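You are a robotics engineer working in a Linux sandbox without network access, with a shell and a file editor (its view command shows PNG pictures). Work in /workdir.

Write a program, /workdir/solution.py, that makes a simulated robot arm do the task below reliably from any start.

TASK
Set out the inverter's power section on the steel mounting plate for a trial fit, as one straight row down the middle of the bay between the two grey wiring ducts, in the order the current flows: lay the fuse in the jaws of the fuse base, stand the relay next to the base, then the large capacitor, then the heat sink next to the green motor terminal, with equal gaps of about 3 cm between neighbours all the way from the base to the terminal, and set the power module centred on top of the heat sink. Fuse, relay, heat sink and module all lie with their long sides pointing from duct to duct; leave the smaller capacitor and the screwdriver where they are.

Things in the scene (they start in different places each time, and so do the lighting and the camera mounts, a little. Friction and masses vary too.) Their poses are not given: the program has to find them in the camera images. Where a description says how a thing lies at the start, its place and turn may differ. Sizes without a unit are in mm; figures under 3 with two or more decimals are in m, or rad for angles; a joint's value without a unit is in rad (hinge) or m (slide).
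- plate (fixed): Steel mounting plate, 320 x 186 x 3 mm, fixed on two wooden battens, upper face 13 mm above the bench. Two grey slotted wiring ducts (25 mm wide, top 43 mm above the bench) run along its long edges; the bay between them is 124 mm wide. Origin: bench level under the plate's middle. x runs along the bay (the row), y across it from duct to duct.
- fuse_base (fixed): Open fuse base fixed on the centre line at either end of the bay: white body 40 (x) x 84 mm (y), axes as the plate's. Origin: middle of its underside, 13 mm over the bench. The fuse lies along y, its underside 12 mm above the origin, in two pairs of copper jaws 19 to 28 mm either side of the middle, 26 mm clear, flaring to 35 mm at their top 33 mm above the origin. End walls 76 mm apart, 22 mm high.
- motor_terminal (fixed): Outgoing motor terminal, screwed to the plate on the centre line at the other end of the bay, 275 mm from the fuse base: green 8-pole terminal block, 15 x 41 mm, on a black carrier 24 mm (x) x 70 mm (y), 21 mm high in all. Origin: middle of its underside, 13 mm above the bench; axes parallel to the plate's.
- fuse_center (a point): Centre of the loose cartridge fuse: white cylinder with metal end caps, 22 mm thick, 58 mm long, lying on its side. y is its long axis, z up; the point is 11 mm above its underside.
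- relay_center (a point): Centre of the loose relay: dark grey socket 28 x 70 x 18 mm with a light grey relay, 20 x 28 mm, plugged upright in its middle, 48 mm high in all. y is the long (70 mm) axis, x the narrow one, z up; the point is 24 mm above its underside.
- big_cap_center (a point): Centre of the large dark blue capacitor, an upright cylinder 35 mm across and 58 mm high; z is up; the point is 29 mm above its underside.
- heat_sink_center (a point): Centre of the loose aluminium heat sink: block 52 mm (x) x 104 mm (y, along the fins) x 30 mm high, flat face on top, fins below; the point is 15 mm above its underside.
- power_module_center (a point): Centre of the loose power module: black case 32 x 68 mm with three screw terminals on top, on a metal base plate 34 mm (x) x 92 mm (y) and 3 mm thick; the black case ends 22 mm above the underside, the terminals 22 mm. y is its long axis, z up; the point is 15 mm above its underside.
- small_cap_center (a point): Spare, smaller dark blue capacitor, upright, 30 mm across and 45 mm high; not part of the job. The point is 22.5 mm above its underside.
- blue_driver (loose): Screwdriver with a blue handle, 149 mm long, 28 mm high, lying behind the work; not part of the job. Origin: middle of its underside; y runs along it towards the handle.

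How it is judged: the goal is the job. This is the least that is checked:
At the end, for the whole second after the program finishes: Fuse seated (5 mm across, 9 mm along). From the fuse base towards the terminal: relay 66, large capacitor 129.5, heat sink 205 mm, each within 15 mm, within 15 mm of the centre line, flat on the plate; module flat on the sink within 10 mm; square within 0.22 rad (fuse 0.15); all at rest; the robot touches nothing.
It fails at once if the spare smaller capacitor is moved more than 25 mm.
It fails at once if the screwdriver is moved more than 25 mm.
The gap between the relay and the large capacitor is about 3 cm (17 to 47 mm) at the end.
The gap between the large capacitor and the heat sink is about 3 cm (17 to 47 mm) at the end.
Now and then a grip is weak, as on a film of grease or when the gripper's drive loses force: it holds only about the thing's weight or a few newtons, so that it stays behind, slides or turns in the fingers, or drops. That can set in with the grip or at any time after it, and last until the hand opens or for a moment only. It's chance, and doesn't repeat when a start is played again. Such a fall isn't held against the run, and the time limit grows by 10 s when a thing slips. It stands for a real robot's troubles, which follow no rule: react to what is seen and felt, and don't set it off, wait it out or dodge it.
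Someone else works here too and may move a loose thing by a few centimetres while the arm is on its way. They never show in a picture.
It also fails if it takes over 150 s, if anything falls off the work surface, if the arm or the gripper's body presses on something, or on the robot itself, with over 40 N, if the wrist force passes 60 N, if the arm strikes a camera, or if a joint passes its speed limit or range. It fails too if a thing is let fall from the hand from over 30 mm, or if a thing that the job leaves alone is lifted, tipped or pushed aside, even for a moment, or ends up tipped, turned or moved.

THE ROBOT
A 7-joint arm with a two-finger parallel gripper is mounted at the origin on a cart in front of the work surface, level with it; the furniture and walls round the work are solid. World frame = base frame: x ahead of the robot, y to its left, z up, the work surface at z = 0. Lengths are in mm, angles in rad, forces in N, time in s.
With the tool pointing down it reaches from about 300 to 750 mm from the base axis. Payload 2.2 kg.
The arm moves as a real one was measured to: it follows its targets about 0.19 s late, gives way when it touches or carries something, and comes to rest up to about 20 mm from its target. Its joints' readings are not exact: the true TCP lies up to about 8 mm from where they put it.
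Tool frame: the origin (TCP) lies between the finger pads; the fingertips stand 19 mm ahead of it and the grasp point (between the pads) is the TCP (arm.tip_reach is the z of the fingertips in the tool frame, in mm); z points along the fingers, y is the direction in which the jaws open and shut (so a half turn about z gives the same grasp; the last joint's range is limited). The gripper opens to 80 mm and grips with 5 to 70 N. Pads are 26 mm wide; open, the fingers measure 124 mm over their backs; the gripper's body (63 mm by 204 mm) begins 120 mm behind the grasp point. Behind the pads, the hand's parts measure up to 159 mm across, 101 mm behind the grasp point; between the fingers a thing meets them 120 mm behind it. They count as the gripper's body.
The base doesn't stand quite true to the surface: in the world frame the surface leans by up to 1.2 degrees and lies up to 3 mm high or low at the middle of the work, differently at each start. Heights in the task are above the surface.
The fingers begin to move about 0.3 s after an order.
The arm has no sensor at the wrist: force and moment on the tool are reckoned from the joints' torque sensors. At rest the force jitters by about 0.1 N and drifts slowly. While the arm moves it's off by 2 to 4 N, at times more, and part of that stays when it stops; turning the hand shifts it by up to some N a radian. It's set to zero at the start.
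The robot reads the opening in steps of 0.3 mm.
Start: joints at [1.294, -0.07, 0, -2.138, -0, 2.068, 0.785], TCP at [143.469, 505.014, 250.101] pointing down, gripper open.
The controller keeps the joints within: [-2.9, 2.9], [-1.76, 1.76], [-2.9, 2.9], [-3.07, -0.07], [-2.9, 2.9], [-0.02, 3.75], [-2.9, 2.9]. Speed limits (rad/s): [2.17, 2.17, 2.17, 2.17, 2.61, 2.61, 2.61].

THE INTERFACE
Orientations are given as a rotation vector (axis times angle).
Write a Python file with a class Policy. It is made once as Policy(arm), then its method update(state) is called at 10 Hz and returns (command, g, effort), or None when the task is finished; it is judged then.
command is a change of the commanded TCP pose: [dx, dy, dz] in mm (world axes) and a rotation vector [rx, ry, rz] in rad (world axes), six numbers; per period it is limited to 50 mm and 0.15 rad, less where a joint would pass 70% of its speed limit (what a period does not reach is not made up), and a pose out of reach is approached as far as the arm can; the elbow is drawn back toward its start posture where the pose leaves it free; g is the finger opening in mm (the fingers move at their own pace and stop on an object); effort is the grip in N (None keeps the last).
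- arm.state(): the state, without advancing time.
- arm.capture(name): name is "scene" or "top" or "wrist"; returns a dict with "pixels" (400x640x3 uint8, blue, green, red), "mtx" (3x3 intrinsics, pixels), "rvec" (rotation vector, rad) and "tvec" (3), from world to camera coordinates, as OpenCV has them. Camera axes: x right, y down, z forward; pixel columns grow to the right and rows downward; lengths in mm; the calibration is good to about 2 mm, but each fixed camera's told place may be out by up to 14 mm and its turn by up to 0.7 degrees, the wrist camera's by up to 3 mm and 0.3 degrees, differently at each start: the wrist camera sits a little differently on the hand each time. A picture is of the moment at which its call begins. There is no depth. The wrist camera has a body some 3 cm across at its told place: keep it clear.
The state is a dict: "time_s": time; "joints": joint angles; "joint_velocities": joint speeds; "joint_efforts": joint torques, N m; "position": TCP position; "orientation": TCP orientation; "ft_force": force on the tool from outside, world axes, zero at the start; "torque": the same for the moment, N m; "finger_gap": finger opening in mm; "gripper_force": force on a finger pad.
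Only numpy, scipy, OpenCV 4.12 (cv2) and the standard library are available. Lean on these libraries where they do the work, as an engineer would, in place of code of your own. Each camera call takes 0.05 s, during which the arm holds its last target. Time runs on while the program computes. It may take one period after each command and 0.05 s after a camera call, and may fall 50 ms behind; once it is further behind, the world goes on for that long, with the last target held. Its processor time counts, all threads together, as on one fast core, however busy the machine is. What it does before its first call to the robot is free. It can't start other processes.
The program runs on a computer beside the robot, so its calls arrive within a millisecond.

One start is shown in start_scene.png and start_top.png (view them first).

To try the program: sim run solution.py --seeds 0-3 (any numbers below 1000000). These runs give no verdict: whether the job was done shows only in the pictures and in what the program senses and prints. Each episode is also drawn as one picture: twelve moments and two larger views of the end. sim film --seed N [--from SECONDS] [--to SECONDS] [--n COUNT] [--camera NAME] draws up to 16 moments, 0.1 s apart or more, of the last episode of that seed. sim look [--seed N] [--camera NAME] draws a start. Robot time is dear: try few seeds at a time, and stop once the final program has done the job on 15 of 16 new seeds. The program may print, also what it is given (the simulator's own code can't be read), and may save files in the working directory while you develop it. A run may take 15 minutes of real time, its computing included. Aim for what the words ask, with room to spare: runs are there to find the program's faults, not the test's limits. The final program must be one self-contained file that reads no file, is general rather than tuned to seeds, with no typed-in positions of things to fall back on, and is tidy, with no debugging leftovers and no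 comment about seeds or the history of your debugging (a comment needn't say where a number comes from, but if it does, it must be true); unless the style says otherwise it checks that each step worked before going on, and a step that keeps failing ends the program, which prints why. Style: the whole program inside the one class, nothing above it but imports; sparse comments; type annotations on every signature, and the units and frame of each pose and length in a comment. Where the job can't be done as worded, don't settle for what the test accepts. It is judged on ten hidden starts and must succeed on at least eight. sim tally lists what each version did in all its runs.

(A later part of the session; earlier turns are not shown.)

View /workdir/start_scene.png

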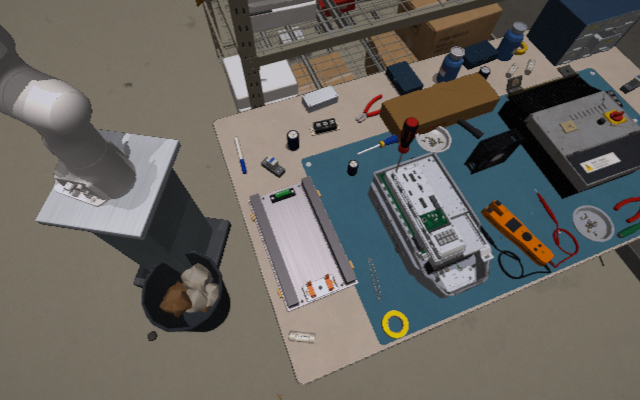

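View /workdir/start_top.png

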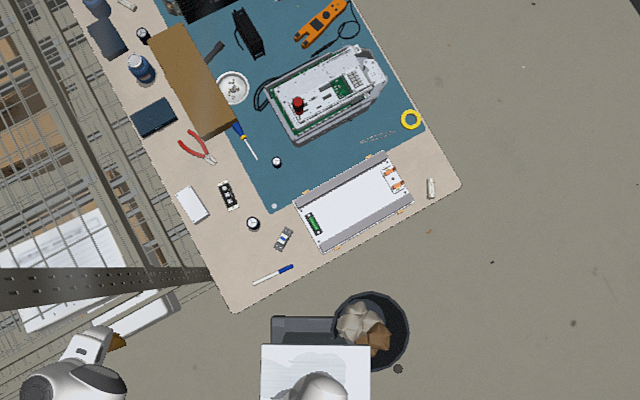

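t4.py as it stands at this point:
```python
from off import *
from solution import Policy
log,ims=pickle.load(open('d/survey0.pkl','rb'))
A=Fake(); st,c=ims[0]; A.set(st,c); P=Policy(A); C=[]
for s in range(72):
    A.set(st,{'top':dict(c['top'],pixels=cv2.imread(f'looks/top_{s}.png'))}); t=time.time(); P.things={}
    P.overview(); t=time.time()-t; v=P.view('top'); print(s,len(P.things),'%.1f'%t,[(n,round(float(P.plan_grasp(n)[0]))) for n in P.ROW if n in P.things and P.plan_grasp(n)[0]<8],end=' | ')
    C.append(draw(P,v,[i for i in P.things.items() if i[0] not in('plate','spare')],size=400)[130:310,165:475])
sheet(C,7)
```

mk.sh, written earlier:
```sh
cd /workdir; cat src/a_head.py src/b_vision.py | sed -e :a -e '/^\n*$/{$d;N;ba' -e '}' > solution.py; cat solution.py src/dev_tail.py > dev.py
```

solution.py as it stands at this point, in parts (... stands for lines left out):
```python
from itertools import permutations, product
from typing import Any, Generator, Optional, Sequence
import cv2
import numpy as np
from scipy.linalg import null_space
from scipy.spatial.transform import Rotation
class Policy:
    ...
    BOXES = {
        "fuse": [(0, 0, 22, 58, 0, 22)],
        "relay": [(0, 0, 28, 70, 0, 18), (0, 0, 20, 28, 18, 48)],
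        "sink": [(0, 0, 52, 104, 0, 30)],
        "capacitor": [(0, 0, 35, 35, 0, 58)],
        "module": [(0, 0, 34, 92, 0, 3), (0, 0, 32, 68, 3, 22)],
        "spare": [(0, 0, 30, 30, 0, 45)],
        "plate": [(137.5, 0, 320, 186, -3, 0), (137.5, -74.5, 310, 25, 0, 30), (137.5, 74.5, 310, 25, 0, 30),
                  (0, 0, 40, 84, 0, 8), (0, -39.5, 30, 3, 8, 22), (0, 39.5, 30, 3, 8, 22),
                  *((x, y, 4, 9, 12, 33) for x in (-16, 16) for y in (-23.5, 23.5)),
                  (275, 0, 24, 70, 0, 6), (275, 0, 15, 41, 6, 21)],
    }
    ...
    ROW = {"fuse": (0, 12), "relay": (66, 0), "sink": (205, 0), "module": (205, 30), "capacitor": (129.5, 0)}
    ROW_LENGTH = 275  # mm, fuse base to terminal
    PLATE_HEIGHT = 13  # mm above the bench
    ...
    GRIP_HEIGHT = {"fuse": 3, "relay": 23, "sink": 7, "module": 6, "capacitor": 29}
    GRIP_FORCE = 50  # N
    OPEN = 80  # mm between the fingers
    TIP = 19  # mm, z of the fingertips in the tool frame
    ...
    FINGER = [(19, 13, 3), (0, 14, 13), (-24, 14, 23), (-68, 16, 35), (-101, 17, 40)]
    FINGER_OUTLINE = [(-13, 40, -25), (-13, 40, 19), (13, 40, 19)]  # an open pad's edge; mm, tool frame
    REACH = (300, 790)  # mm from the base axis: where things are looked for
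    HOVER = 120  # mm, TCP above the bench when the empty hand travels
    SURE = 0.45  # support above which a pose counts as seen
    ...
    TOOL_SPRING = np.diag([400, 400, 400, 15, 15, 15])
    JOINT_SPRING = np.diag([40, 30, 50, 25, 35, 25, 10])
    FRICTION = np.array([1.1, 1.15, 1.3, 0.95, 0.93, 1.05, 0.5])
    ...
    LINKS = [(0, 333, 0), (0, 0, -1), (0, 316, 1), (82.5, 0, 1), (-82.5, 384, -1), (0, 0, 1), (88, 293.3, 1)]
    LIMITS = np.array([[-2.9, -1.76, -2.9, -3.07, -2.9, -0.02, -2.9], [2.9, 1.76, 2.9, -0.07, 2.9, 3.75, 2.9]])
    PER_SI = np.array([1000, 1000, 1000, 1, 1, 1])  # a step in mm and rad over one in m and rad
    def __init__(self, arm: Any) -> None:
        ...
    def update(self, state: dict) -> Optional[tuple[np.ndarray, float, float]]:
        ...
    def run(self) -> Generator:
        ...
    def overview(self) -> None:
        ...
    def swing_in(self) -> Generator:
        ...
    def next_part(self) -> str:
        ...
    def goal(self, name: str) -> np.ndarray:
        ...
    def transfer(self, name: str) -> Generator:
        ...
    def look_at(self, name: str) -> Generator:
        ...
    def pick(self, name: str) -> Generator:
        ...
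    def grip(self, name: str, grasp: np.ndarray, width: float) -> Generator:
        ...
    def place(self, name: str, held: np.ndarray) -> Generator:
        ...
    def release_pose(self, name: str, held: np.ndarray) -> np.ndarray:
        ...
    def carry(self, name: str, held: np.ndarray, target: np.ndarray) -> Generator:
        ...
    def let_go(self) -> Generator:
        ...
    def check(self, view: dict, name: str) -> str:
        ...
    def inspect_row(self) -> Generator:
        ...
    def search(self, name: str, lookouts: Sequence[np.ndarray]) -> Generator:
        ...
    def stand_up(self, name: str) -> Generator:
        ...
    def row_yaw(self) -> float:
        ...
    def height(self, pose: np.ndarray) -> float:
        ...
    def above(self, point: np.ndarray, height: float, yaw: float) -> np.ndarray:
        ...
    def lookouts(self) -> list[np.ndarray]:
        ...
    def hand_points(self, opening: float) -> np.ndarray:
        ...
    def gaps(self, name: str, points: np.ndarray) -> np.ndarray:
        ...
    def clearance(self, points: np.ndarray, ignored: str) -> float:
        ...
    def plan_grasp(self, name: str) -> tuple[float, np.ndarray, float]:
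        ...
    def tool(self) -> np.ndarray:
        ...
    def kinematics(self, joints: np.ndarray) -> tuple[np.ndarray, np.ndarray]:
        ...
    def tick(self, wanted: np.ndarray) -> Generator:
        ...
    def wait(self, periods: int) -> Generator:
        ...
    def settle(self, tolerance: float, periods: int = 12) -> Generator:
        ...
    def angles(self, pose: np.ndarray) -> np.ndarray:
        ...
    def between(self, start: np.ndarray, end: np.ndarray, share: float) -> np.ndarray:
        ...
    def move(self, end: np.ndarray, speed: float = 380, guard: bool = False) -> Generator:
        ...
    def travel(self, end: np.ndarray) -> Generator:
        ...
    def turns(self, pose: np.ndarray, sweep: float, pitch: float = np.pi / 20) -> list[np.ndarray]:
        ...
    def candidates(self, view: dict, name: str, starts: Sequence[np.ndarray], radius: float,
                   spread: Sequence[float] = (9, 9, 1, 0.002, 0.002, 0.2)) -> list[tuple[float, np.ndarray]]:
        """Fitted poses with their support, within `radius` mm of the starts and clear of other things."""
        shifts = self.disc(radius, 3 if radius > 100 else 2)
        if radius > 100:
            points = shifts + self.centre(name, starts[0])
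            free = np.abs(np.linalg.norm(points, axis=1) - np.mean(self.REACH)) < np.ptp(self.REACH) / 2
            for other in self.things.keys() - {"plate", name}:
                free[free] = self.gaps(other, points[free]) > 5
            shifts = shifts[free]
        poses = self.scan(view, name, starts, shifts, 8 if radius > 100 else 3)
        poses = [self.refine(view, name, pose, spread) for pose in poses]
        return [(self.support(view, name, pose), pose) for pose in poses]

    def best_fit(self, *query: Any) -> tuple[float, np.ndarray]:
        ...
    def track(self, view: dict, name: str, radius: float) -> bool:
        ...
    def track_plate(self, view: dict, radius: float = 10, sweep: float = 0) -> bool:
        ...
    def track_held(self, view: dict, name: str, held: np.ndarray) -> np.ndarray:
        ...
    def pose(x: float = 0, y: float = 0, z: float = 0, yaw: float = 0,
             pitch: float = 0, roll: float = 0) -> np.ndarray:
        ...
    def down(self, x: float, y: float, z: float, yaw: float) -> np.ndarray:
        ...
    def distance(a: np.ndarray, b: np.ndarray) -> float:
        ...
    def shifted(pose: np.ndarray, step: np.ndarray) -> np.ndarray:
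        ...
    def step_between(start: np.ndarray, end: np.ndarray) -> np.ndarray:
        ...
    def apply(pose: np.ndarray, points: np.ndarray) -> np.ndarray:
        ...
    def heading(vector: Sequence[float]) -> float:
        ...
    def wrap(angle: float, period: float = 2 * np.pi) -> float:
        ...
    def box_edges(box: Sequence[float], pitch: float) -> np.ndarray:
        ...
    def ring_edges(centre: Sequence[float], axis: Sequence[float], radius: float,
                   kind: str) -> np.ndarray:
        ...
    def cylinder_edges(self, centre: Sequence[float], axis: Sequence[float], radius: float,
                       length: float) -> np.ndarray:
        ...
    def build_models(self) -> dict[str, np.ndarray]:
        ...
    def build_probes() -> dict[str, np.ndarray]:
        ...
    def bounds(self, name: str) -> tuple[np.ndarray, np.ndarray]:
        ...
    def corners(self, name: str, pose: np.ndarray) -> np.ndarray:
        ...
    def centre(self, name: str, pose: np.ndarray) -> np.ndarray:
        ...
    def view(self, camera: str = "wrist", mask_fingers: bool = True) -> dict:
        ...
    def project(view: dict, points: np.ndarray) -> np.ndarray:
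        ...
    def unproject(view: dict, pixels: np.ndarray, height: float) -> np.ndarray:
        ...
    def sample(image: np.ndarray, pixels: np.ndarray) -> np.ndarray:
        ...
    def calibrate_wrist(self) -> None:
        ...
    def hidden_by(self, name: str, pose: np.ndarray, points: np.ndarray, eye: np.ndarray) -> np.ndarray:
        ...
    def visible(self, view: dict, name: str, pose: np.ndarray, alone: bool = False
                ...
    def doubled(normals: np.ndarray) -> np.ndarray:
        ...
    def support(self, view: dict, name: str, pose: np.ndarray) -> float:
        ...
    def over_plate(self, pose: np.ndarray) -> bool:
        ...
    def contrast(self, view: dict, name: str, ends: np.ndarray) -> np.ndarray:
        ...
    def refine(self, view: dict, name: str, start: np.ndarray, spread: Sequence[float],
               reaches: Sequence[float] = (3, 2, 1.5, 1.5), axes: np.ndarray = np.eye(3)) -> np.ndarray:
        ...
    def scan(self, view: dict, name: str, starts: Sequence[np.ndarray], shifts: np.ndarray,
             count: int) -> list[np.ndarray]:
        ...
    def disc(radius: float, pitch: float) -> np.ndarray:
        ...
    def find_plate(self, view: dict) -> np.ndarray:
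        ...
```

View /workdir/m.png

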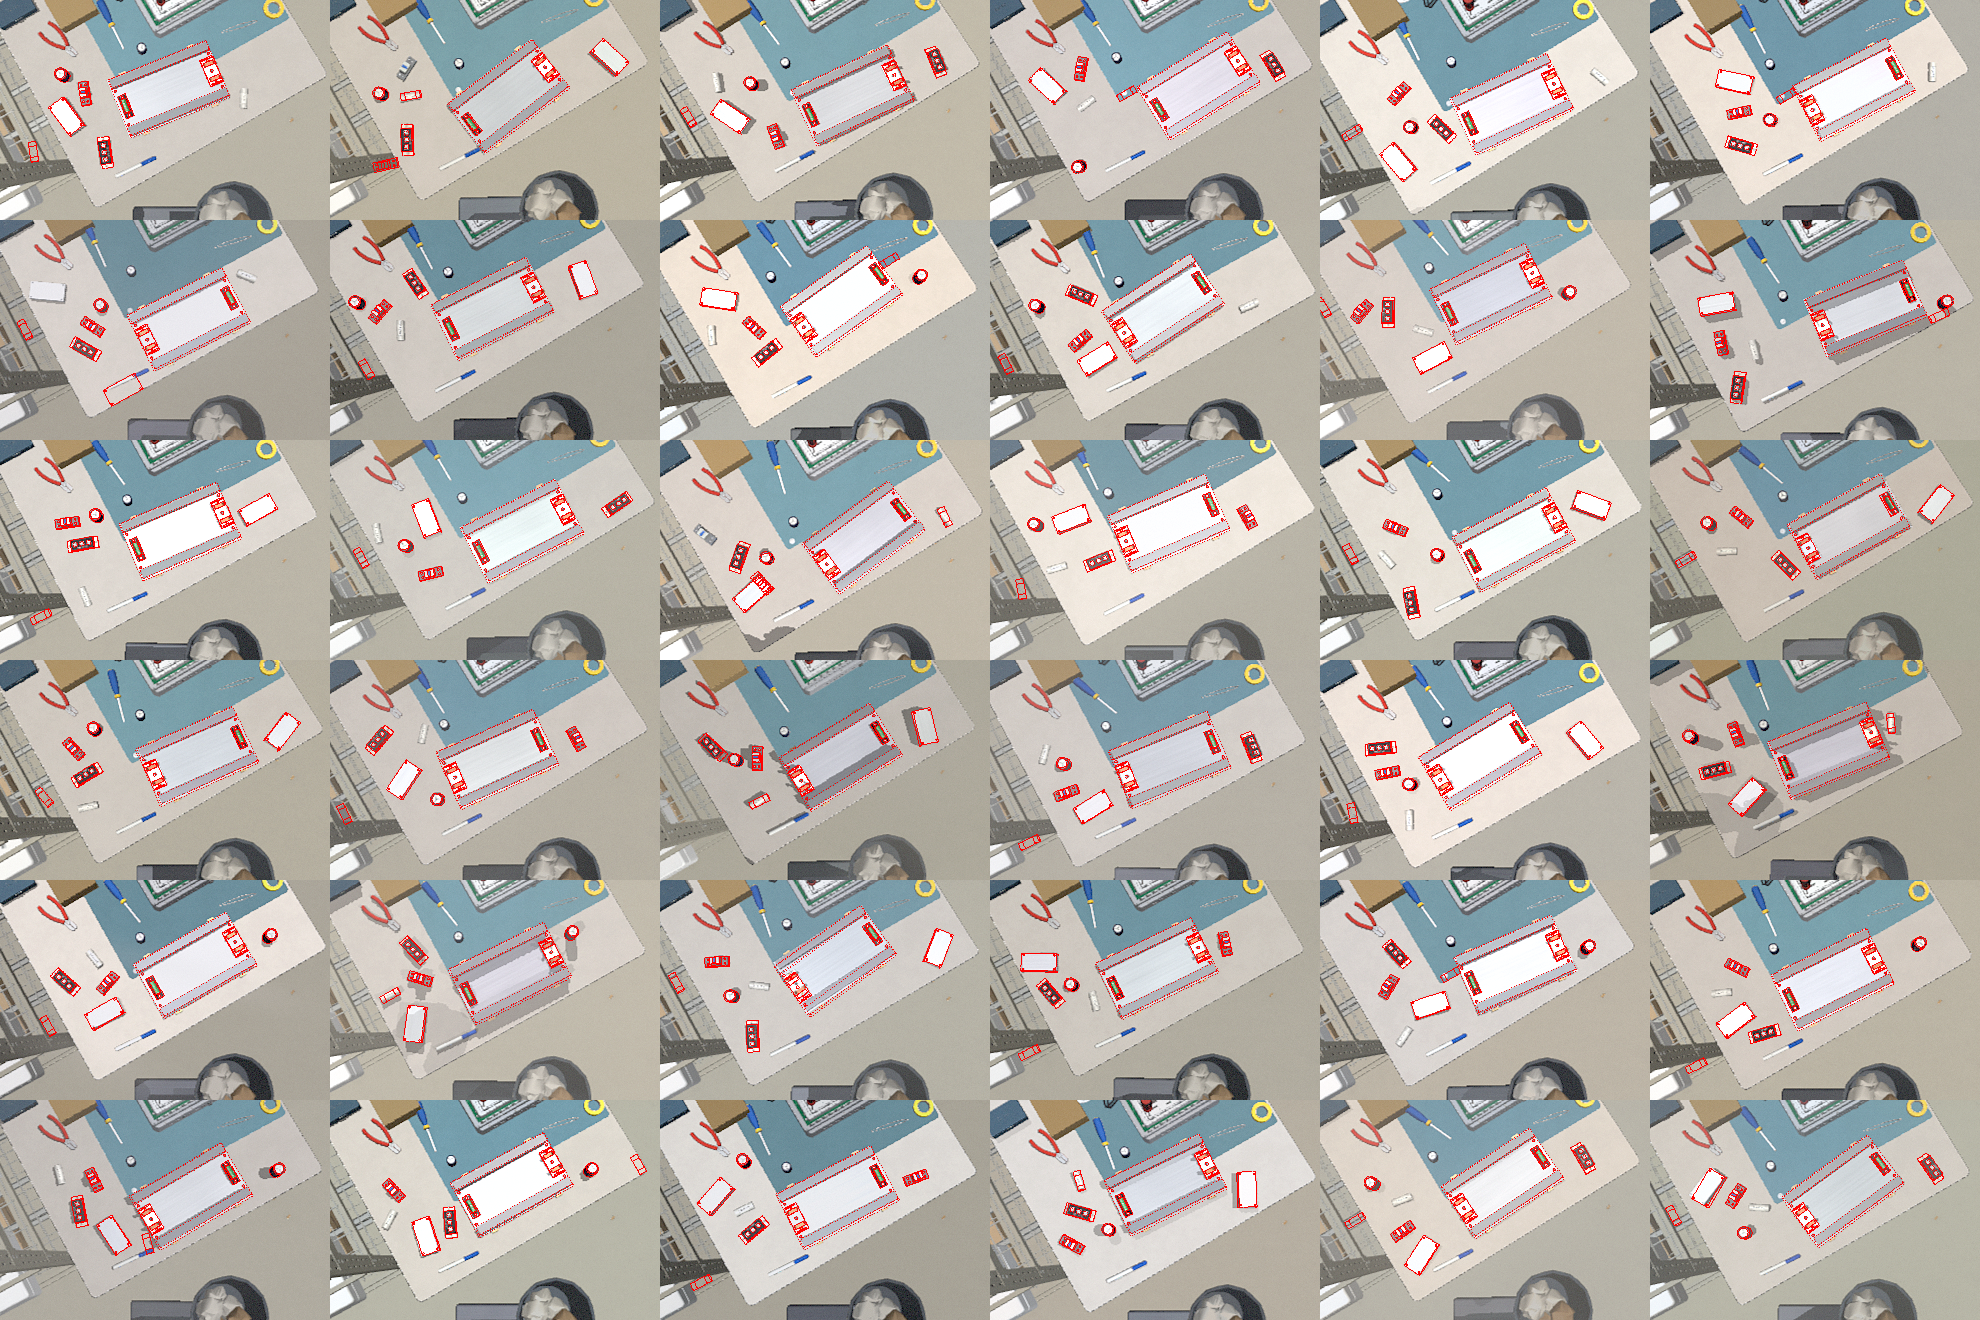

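```bash
cd /workdir; sed -i 's/shifts = self.disc(radius, 3 if radius > 100 else 2)/shifts = self.disc(radius, 1.9 + radius \/ 220)/' src/a_head.py; sh mk.sh; wc -l solution.py; OMP_NUM_THREADS=1 python3 t4.py
```

View /workdir/m.png

```text
934 solution.py
0 6 1.5 [] | 1 6 1.4 [] | 2 6 1.4 [] | 3 6 1.5 [] | 4 6 1.5 [] | 5 6 1.4 [] | 6 6 1.4 [] | 7 6 1.4 [] | 8 6 1.4 [] | 9 6 1.5 [('sink', 8)] | 10 6 1.4 [] | 11 6 1.3 [] | 12 6 1.5 [] | 13 6 1.5 [] | 14 6 1.5 [] | 15 6 1.5 [] | 16 6 1.4 [] | 17 6 1.4 [] | 18 6 1.4 [] | 19 6 1.5 [] | 20 6 1.5 [('relay', 7)] | 21 5 1.5 [] | 22 6 1.4 [] | 23 6 1.5 [] | 24 6 1.4 [] | 25 6 1.4 [] | 26 6 1.4 [] | 27 6 1.4 [('sink', 8), ('module', 6)] | 28 6 1.4 [] | 29 6 1.5 [] | 30 6 1.4 [] | 31 6 1.3 [] | 32 6 1.3 [] | 33 6 1.4 [] | 34 6 1.5 [] | 35 6 1.4 [] | 36 6 1.4 [] | 37 6 1.4 [] | 38 6 1.5 [] | 39 6 1.4 [] | 40 6 1.6 [] | 41 6 1.5 [] | 42 6 1.4 [] | 43 6 1.4 [] | 44 6 1.3 [] | 45 6 1.4 [] | 46 6 1.4 [('module', -3)] | 47 6 1.4 [] | 48 6 1.3 [] | 49 6 1.3 [] | 50 6 1.3 [] | 51 6 1.5 [] | 52 6 1.4 [] | 53 6 1.4 [] | 54 6 1.4 [] | 55 6 1.4 [] | 56 6 1.3 [('relay', 8)] | 57 6 1.5 [] | 58 6 1.5 [] | 59 6 1.6 [] | 60 6 1.5 [] | 61 6 1.4 [] | 62 6 1.3 [] | 63 6 1.5 [] | 64 6 1.5 [] | 65 6 1.4 [] | 66 6 1.6 [] | 67 6 1.5 [] | 68 6 1.5 [] | 69 6 1.4 [] | 70 6 1.4 [] | 71 6 1.1 [] |
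```

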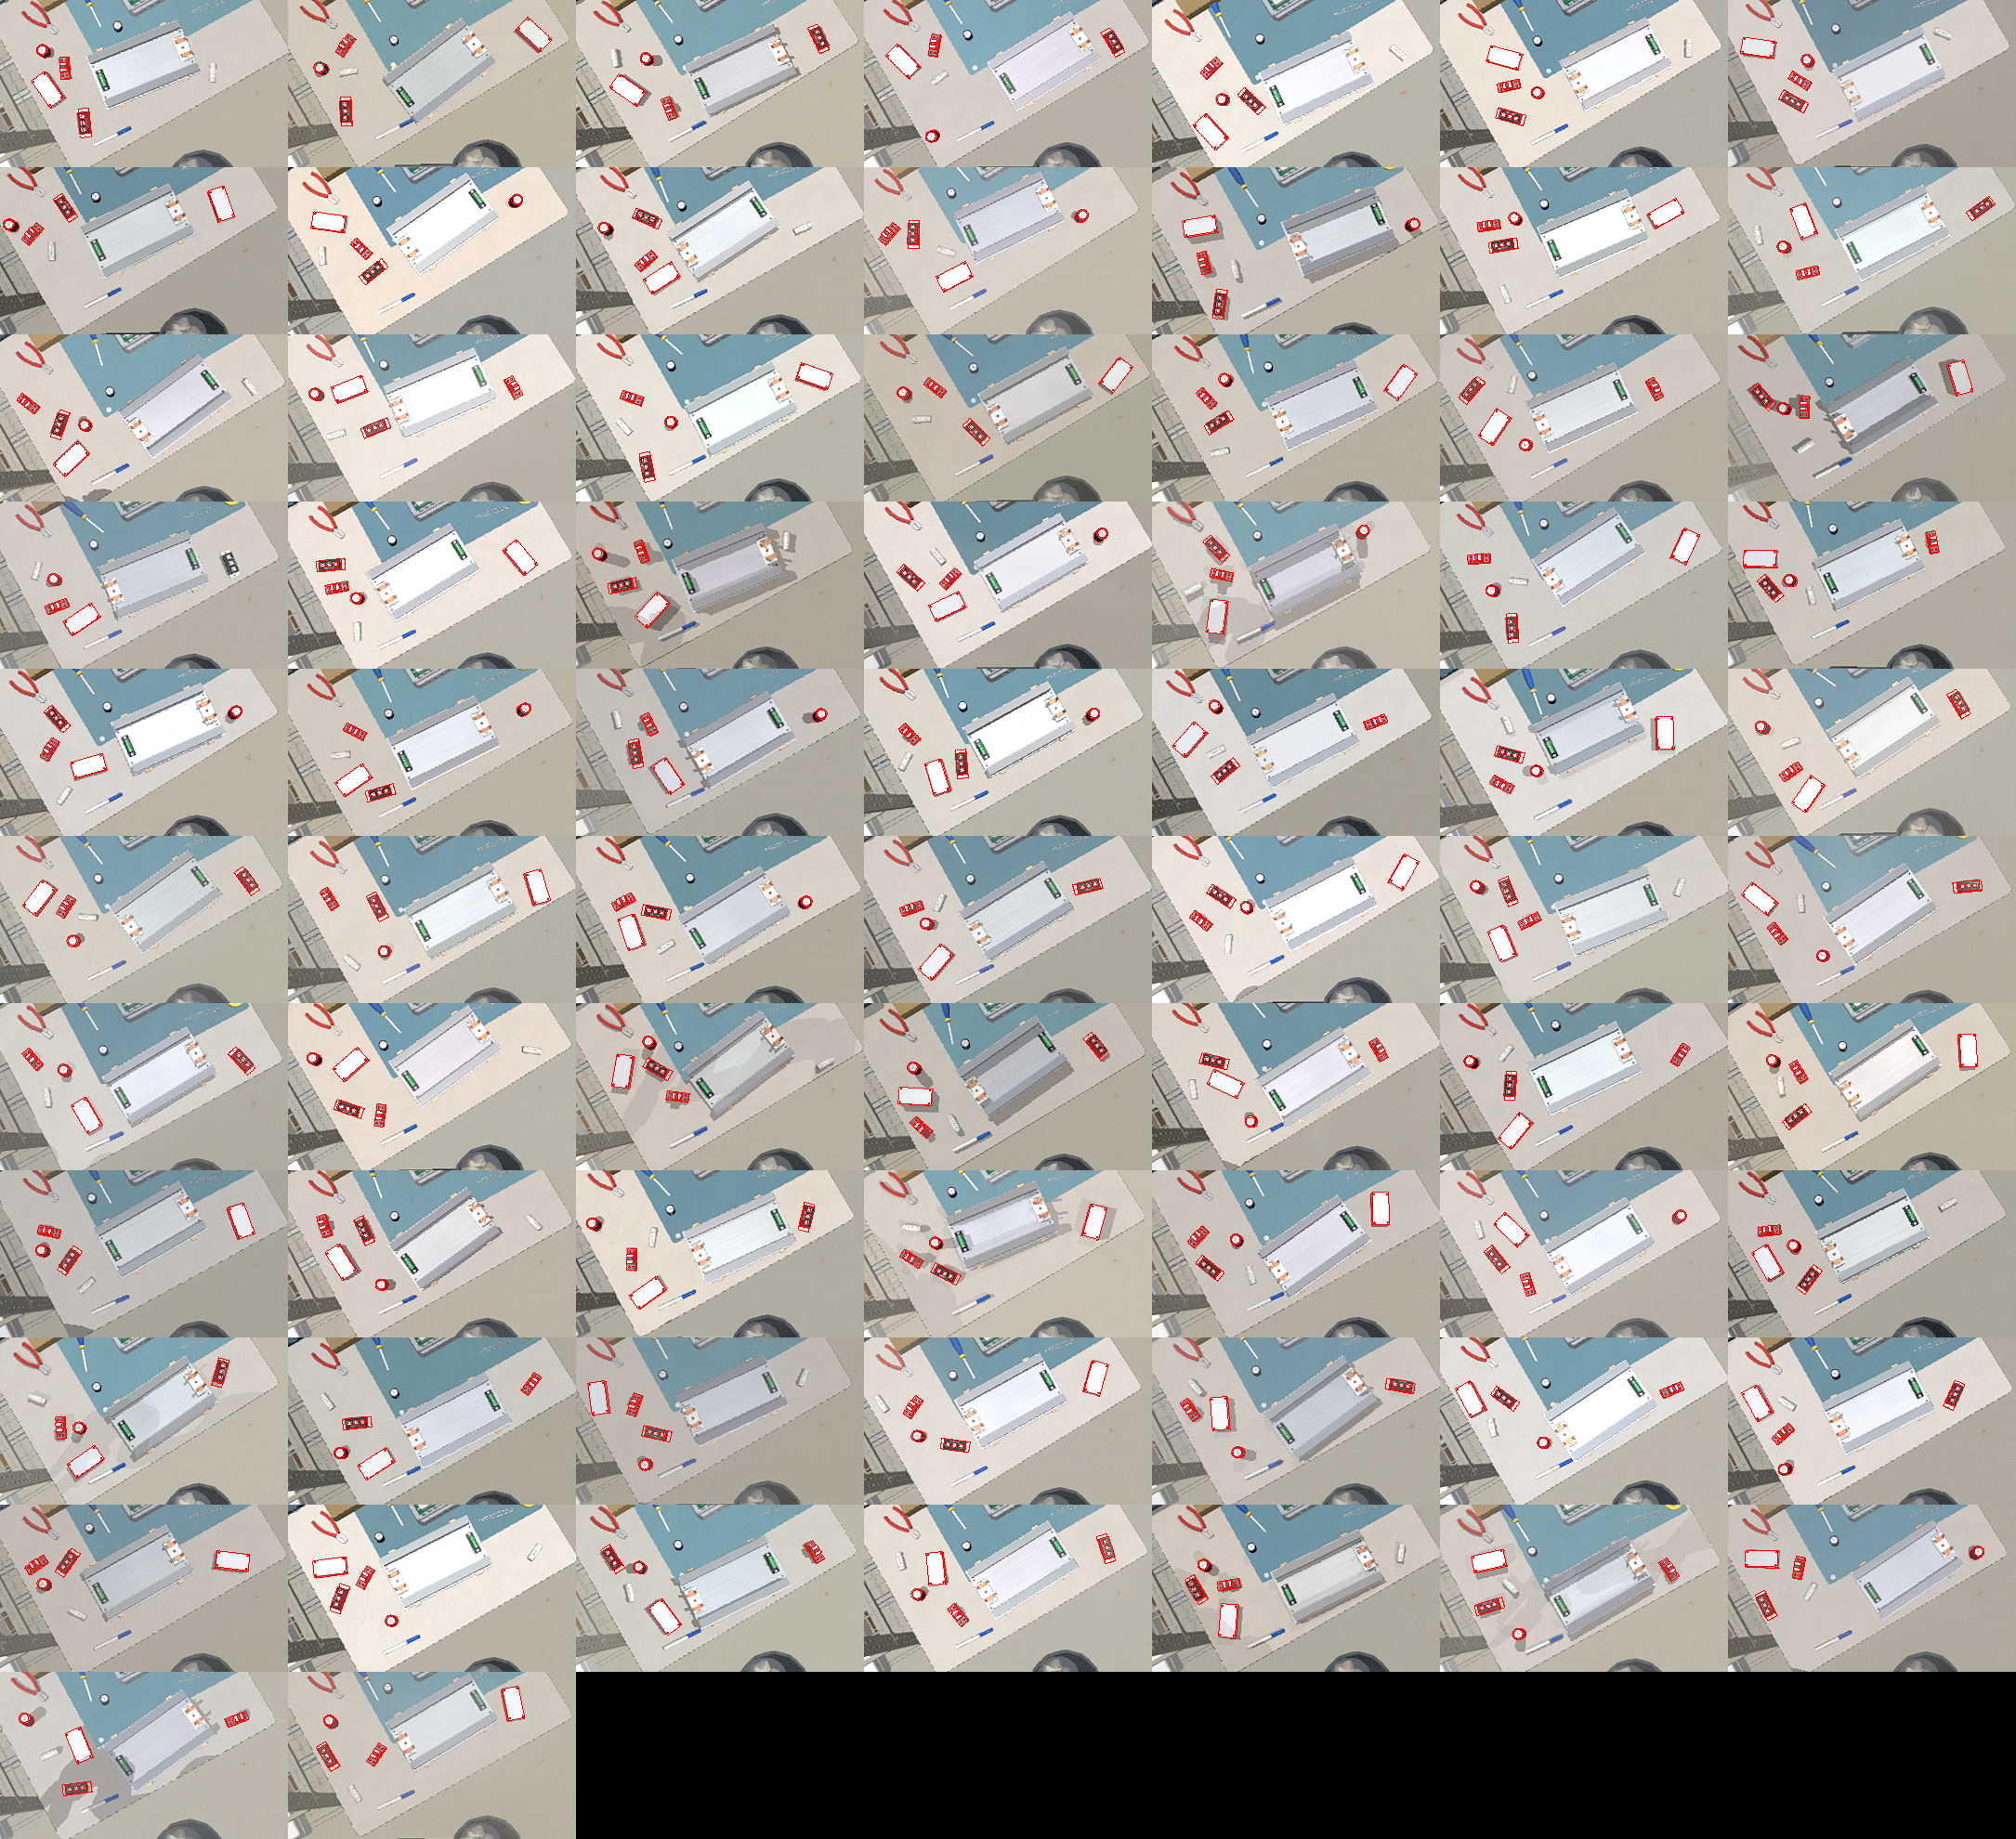

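```bash
cd /workdir; cat > go.sh <<'E'
cd /workdir; sh mk.sh; sim run ${2:-dev.py} --seeds $1 | tee last.txt
python3 - <<'P'
import re,os
for b in re.split(r'(?m)^(?=seed \d+:)',open('last.txt').read()):
    m=re.match(r'seed (\d+):',b); k=re.search(r'log (\d+)',b)
    if m and k:
        for e in ('pkl','txt'): os.replace(f'd/r_{k[1]}.{e}',f'd/run{m[1]}.{e}')
P
E
sh go.sh 0; cat d/run0.txt
```

```text
seed 0: ran (72.34 s, 6.24 s of it while the program computed)
  peaks (forces smoothed over 0.04 s; joint_speed as a share of its limit): {'wrist_N': 11.86, 'joint_speed': 0.37}
  printed:
    log 387989
    48 s, sink: the fingers met something on the way in.
    54 s, sink: the fingers met something on the way in.
    59 s, sink: the fingers met something on the way in.
    64 s, sink: the fingers met something on the way in.
    69 s, sink: the fingers met something on the way in.
    Stopped: the sink is not in place after five tries.
    log 387989
seed 0 drawn, picture: /workdir/pics/film_4_0.png
1 run
0.0 v1 fit capacitor 520 0.84 [629.3, 351.6, 0.1] [-0.054, 0.0, -0.0] d [40.1, 316.0, 0.1] h 0.1
0.0 v1 fit capacitor 6 0.84 [629.5, 351.6, 0.1] [-0.001, 0.0, -0.0] d [0.2, 0.0, 0.1] h 0.1
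0.0 v1 fit spare 6 0.66 [631.2, 351.5, 0.1] [-0.074, 0.0, -0.0] d [1.9, -0.1, 0.0] h 0.1
0.0 v1 fit capacitor 6 0.62 [711.5, 116.4, -0.0] [0.035, -0.0, -0.0] d [-0.4, -0.4, -0.0] h -0.0
0.0 v1 fit spare 6 0.82 [709.7, 117.4, -0.0] [0.052, 0.0, -0.0] d [-2.1, 0.6, -0.0] h -0.0
0.0 v1 fit capacitor 6 0.55 [392.1, 221.3, -0.1] [-0.013, -0.0, -0.0] d [0.8, 0.5, -0.0] h -0.1
0.0 v1 fit spare 6 0.67 [381.7, 221.1, -0.0] [-0.058, -0.0, -0.0] d [-9.7, 0.3, 0.0] h -0.0
0.0 v1 fit capacitor 6 0.26 [385.7, 219.3, -0.0] [-0.089, 0.0, 0.0] d [2.9, -0.4, 0.0] h -0.0
0.0 v1 fit spare 6 0.53 [381.2, 224.3, -0.0] [0.014, 0.0, -0.0] d [-1.6, 4.6, 0.0] h -0.0
0.0 v1 fit capacitor 6 0.38 [417.0, 223.2, 0.0] [0.197, -0.0, 0.0] d [4.4, -0.7, 0.0] h 0.0
0.0 v1 fit spare 6 0.62 [422.3, 223.3, 0.0] [0.057, -0.0, -0.0] d [9.8, -0.6, 0.0] h -0.0
0.0 v1 fit capacitor 6 0.41 [421.1, 224.6, -0.1] [0.082, -0.0, -0.0] d [-0.5, 0.3, -0.0] h -0.1
0.0 v1 fit spare 6 0.56 [422.4, 222.0, -0.0] [0.044, 0.0, -0.0] d [0.8, -2.3, 0.0] h -0.0
0.0 v1 fit capacitor 6 0.69 [626.2, 345.5, 0.1] [-0.06, -0.0, 0.0] d [3.1, 4.5, 0.0] h 0.1
0.0 v1 fit spare 6 0.53 [626.1, 348.6, 0.1] [0.099, -0.0, -0.0] d [3.0, 7.6, 0.0] h 0.1
0.0 v1 fit capacitor 6 0.64 [392.7, 220.3, -0.0] [0.059, 0.0, 0.0] d [-9.1, -0.7, -0.0] h -0.0
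0.0 v1 fit spare 6 0.34 [401.9, 219.4, -0.0] [0.039, 0.0, 0.0] d [0.2, -1.6, -0.0] h -0.0
0.0 v1 fit module 520 0.69 [401.8, 221.7, 0.1] [-1.457, -0.0, 0.0] d [-187.4, 186.2, 0.1] h 0.1
0.0 v1 fit relay 520 0.55 [576.4, 286.3, 0.0] [1.654, 0.0, 0.0] d [-12.8, 250.8, 0.0] h 0.0
0.0 v1 fit sink 520 0.69 [507.0, 338.3, -0.1] [-0.941, 0.0, 0.0] d [-82.2, 302.8, -0.1] h -0.1
4.8 v2 plate True 0.76 [643.2, -89.0, 19.9] [1.97, -0.006, -0.01]
4.8 v2 fit capacitor 12 0.63 [625.3, 351.3, 11.7] [0.036, -0.006, 0.009] d [-0.0, -3.2, 0.8] h 0.9
4.8 v2 fit module 12 0.73 [401.0, 223.0, 8.4] [-1.431, 0.009, 0.008] d [1.3, 1.8, 0.3] h 0.4
4.8 v2 fit relay 12 0.76 [573.4, 288.3, 10.9] [1.802, -0.008, -0.007] d [0.2, -0.1, 1.0] h 1.0
4.8 v2 fit sink 12 0.89 [504.0, 336.6, 7.4] [-0.937, 0.006, 0.011] d [0.9, -2.7, -2.4] h -2.4
4.8 v2 fit spare 12 0.90 [709.8, 116.6, 8.6] [0.034, -0.007, 0.008] d [0.7, -4.9, -0.6] h -0.6
5.6 v3 plate True 0.74 [643.3, -89.1, 20.0] [1.971, -0.006, -0.01]
5.6 v3 fit fuse 260 0.42 [549.4, 486.3, 8.8] [0.52, -0.0, -0.006] d [64.7, 199.9, -0.2] h -2.9
5.6 v3 fit fuse 260 0.41 [562.3, 485.5, 21.7] [0.467, 0.0, -0.002] d [77.5, 199.1, -0.2] h 9.9
5.6 v3 fit fuse 260 0.48 [468.1, 454.4, 21.1] [-1.223, 0.035, 0.466] d [-16.6, 168.0, -0.5] h 10.2
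5.6 v3 fit fuse 260 0.50 [469.7, 449.3, 33.4] [-1.236, 0.033, 0.473] d [-15.1, 162.9, -1.1] h 22.6
10.0 v4 plate True 0.61 [638.4, -95.2, 15.5] [1.97, -0.006, -0.01]
10.0 v4 fit fuse 264 0.46 [415.7, -175.7, 0.7] [0.615, -0.0, 0.015] d [-158.1, -1.3, -0.2] h 0.5
10.0 v4 fit fuse 264 0.48 [628.6, -108.2, 15.8] [-1.182, 0.0, 0.003] d [54.8, 66.2, 1.9] h 13.5
10.0 v4 fit fuse 264 0.46 [426.1, -178.5, 13.4] [-2.227, 0.001, 0.532] d [-147.8, -4.1, -0.0] h 13.2
10.0 v4 fit fuse 264 0.46 [432.5, -177.6, 26.3] [-2.22, -0.002, 0.549] d [-141.4, -3.2, -0.2] h 26.0
13.5 v5 plate True 0.67 [641.7, -94.4, 18.6] [1.969, -0.006, -0.01]
13.5 v5 fit fuse 261 0.58 [563.2, -187.8, 6.0] [-1.62, -0.0, 0.007] d [-26.5, -225.5, -0.1] h 1.8
13.5 v5 fit fuse 261 0.58 [564.9, -180.6, 18.2] [-1.63, 0.0, -0.006] d [-24.8, -218.2, -0.9] h 13.9
15.8 v6 fit fuse 12 0.51 [560.4, -190.3, 4.6] [-1.608, 0.0, 0.007] d [-2.8, -2.5, -1.4] h 0.4
15.8 v6 fit fuse 70 0.51 [560.4, -190.3, 4.6] [-1.608, 0.0, 0.007] d [-2.8, -2.5, -1.4] h 0.4
17.8 v7 fit fuse 12 0.57 [559.3, -189.9, 2.6] [-1.604, 0.0, 0.007] d [-1.2, 0.4, -2.0] h -1.6
17.8 v7 fit fuse 60 0.57 [559.3, -189.9, 2.6] [-1.604, 0.0, 0.007] d [-1.2, 0.4, -2.0] h -1.6
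19.2 v7 GRIP fuse open 38 room 6.7
21.1 v7 gripped 19.151999999999997 50.00007863845184 [1.57, -0.1, -0.63, -0.0, -0.0, 0.0] [ 3.6 -3.5  0.2]
23.1 v8 held fuse 0.59 [-1.9, -0.0, 21.4] [-1.571, -0.0, 3.139] was [-1.6, 0.0, 21.4] [-1.571, 0.0, 3.139]
23.1 v8 plate True 0.60 [639.4, -93.2, 18.7] [1.967, -0.006, -0.01]
23.9 v9 held fuse 0.58 [-1.9, 0.0, 21.4] [-1.571, -0.0, 3.139] was [-1.9, -0.0, 21.4] [-1.571, -0.0, 3.139]
23.9 v9 plate True 0.59 [639.5, -93.4, 18.6] [1.968, -0.006, -0.01]
25.7 v10 held fuse 0.59 [-2.0, -0.1, 21.4] [-1.571, -0.0, 3.14] was [-1.9, 0.0, 21.4] [-1.571, -0.0, 3.139]
25.7 v10 LETGO [0.47, 0.84, 0.61, -0.0, 0.0, 0.0] [ 2.6 -2.4  0.5]
27.9 v11 plate True 0.60 [640.0, -94.0, 18.1] [1.971, -0.004, -0.009]
27.9 v11 fit fuse 14 0.47 [640.3, -94.5, 30.0] [1.975, -0.004, -0.009] d [0.3, -0.4, -0.1] h 25.0
29.9 v12 fit relay 12 0.63 [573.5, 287.4, 9.2] [1.806, -0.007, -0.006] d [0.0, -0.9, -1.7] h 1.7
29.9 v12 fit relay 70 0.63 [573.5, 287.4, 9.2] [1.806, -0.007, -0.006] d [0.0, -0.9, -1.7] h 1.7
29.9 v12 fit capacitor 12 0.93 [624.2, 350.3, 10.7] [0.03, -0.008, 0.01] d [-1.1, -1.0, -1.0] h 2.4
29.9 v12 fit sink 12 0.81 [502.6, 335.4, 8.1] [-0.934, 0.006, 0.012] d [-1.4, -1.2, 0.8] h 0.7
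31.1 v13 fit relay 12 0.67 [572.7, 287.4, 8.1] [1.811, -0.006, -0.005] d [-0.7, 0.0, -1.1] h 0.6
31.1 v13 fit relay 60 0.67 [572.7, 287.4, 8.1] [1.811, -0.006, -0.005] d [-0.7, 0.0, -1.1] h 0.6
32.5 v13 GRIP relay open 42 room 21.6
34.5 v13 gripped 18.9 49.99284893274307 [1.08, -0.13, -0.05, -0.0, -0.0, -0.0] [ 3.2 -2.9 -0.5]
37.2 v14 held relay 0.67 [-1.7, -0.1, 42.1] [-1.571, -0.0, 3.14] was [-0.9, 0.0, 41.9] [-1.571, 0.0, 3.138]
37.2 v14 plate True 0.61 [640.3, -93.4, 18.7] [1.971, -0.004, -0.009]
38.5 v15 held relay 0.68 [-1.8, -0.1, 42.2] [-1.571, 0.0, -3.141] was [-1.7, -0.1, 42.1] [-1.571, -0.0, 3.14]
38.5 v15 plate True 0.65 [640.2, -92.8, 18.9] [1.972, -0.004, -0.01]
40.2 v16 held relay 0.65 [-2.0, -0.1, 42.3] [-1.571, 0.0, -3.139] was [-1.8, -0.1, 42.2] [-1.571, 0.0, -3.141]
40.2 v16 LETGO [-0.13, 0.46, -0.13, -0.0, -0.0, 0.0] [ 2.9 -1.  -1.5]
42.2 v17 plate True 0.66 [640.4, -93.5, 18.9] [1.971, -0.004, -0.01]
42.2 v17 fit relay 14 0.78 [615.4, -31.8, 19.0] [1.971, -0.003, -0.009] d [0.7, 0.9, -0.1] h 12.9
44.2 v18 fit sink 12 0.72 [503.0, 335.9, 8.3] [-0.936, 0.006, 0.012] d [0.4, 0.5, 0.1] h 0.4
44.2 v18 fit capacitor 12 0.94 [624.5, 351.3, 9.4] [0.011, -0.008, 0.012] d [0.3, 1.0, -1.3] h 0.5
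44.2 v18 fit module 12 0.70 [399.4, 221.9, 6.3] [-1.428, 0.009, 0.008] d [-1.6, -1.1, -2.1] h -0.0
44.2 v18 fit module 50 0.70 [399.4, 221.9, 6.3] [-1.428, 0.009, 0.008] d [-1.6, -1.1, -2.1] h -0.0
45.6 v19 fit sink 12 0.79 [502.5, 336.1, 8.8] [-0.934, 0.006, 0.012] d [-0.6, 0.2, 0.6] h 0.9
46.9 v19 GRIP sink open 74 room 76.1
48.1 v19 LETGO [2.35, -8.3, -2.22, -0.0, 0.0, -0.01] [ 5.4 -8.   0.7]
50.2 v20 fit sink 12 0.74 [502.9, 335.8, 8.3] [-0.935, 0.005, 0.012] d [0.4, -0.3, -0.5] h 0.4
50.2 v20 fit capacitor 12 0.94 [624.6, 351.2, 9.3] [-0.197, -0.007, 0.013] d [0.1, -0.0, -0.1] h 0.4
50.2 v20 fit module 12 0.68 [398.8, 221.4, 5.3] [-1.425, 0.009, 0.009] d [-0.6, -0.6, -1.0] h -1.0
50.2 v20 fit module 50 0.68 [398.8, 221.4, 5.3] [-1.425, 0.009, 0.009] d [-0.6, -0.6, -1.0] h -1.0
51.6 v21 fit sink 12 0.80 [502.4, 336.0, 8.7] [-0.934, 0.005, 0.013] d [-0.5, 0.2, 0.4] h 0.8
52.9 v21 GRIP sink open 74 room 76.2
54.1 v21 LETGO [1.89, -9.07, -3.33, -0.01, 0.01, -0.01] [ 6.3 -7.7 -0. ]
56.2 v22 fit sink 12 0.76 [502.9, 335.9, 8.3] [-0.935, 0.005, 0.013] d [0.6, -0.2, -0.3] h 0.5
56.2 v22 fit capacitor 12 0.93 [624.5, 351.3, 9.6] [-0.313, -0.006, 0.014] d [-0.1, 0.1, 0.4] h 0.7
56.2 v22 fit module 12 0.70 [398.3, 220.9, 4.5] [-1.426, 0.009, 0.009] d [-0.4, -0.5, -0.8] h -1.8
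57.7 v23 fit sink 12 0.80 [502.4, 336.1, 8.8] [-0.934, 0.005, 0.013] d [-0.5, 0.2, 0.4] h 0.9
58.0 v23 GRIP sink open 74 room 76.0
59.2 v23 LETGO [2.86, -8.27, -1.98, -0.01, 0.0, -0.01] [ 6.  -6.5 -0.8]
61.3 v24 fit sink 12 0.76 [503.0, 335.9, 8.4] [-0.935, 0.005, 0.013] d [0.6, -0.2, -0.4] h 0.5
61.3 v24 fit capacitor 12 0.93 [624.5, 351.3, 9.7] [-0.466, -0.005, 0.015] d [0.0, -0.0, 0.0] h 0.7
61.3 v24 fit module 12 0.68 [398.2, 220.8, 4.3] [-1.425, 0.009, 0.009] d [-0.1, -0.1, -0.2] h -2.0
61.3 v24 fit module 50 0.68 [398.2, 220.8, 4.3] [-1.425, 0.009, 0.009] d [-0.1, -0.1, -0.2] h -2.0
62.8 v25 fit sink 12 0.80 [502.5, 336.2, 8.9] [-0.935, 0.005, 0.013] d [-0.5, 0.3, 0.5] h 1.0
63.1 v25 GRIP sink open 74 room 75.9
64.3 v25 LETGO [3.52, -7.4, -1.42, -0.0, 0.0, -0.01] [ 4.8 -7.9  0.4]
66.4 v26 fit sink 12 0.75 [503.0, 335.9, 8.4] [-0.935, 0.005, 0.013] d [0.5, -0.3, -0.5] h 0.5
66.4 v26 fit capacitor 12 0.93 [624.6, 351.3, 9.6] [-0.553, -0.004, 0.016] d [0.0, 0.0, -0.0] h 0.7
66.4 v26 fit module 12 0.68 [398.1, 220.6, 4.0] [-1.426, 0.009, 0.009] d [-0.1, -0.2, -0.3] h -2.3
66.4 v26 fit module 50 0.68 [398.1, 220.6, 4.0] [-1.426, 0.009, 0.009] d [-0.1, -0.2, -0.3] h -2.3
67.8 v27 fit sink 12 0.80 [502.5, 336.1, 8.8] [-0.934, 0.005, 0.013] d [-0.5, 0.2, 0.4] h 0.9
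68.1 v27 GRIP sink open 74 room 76.0
69.3 v27 LETGO [2.23, -8.31, -2.34, -0.01, 0.01, -0.01] [ 5.3 -7.8 -0.5]
```

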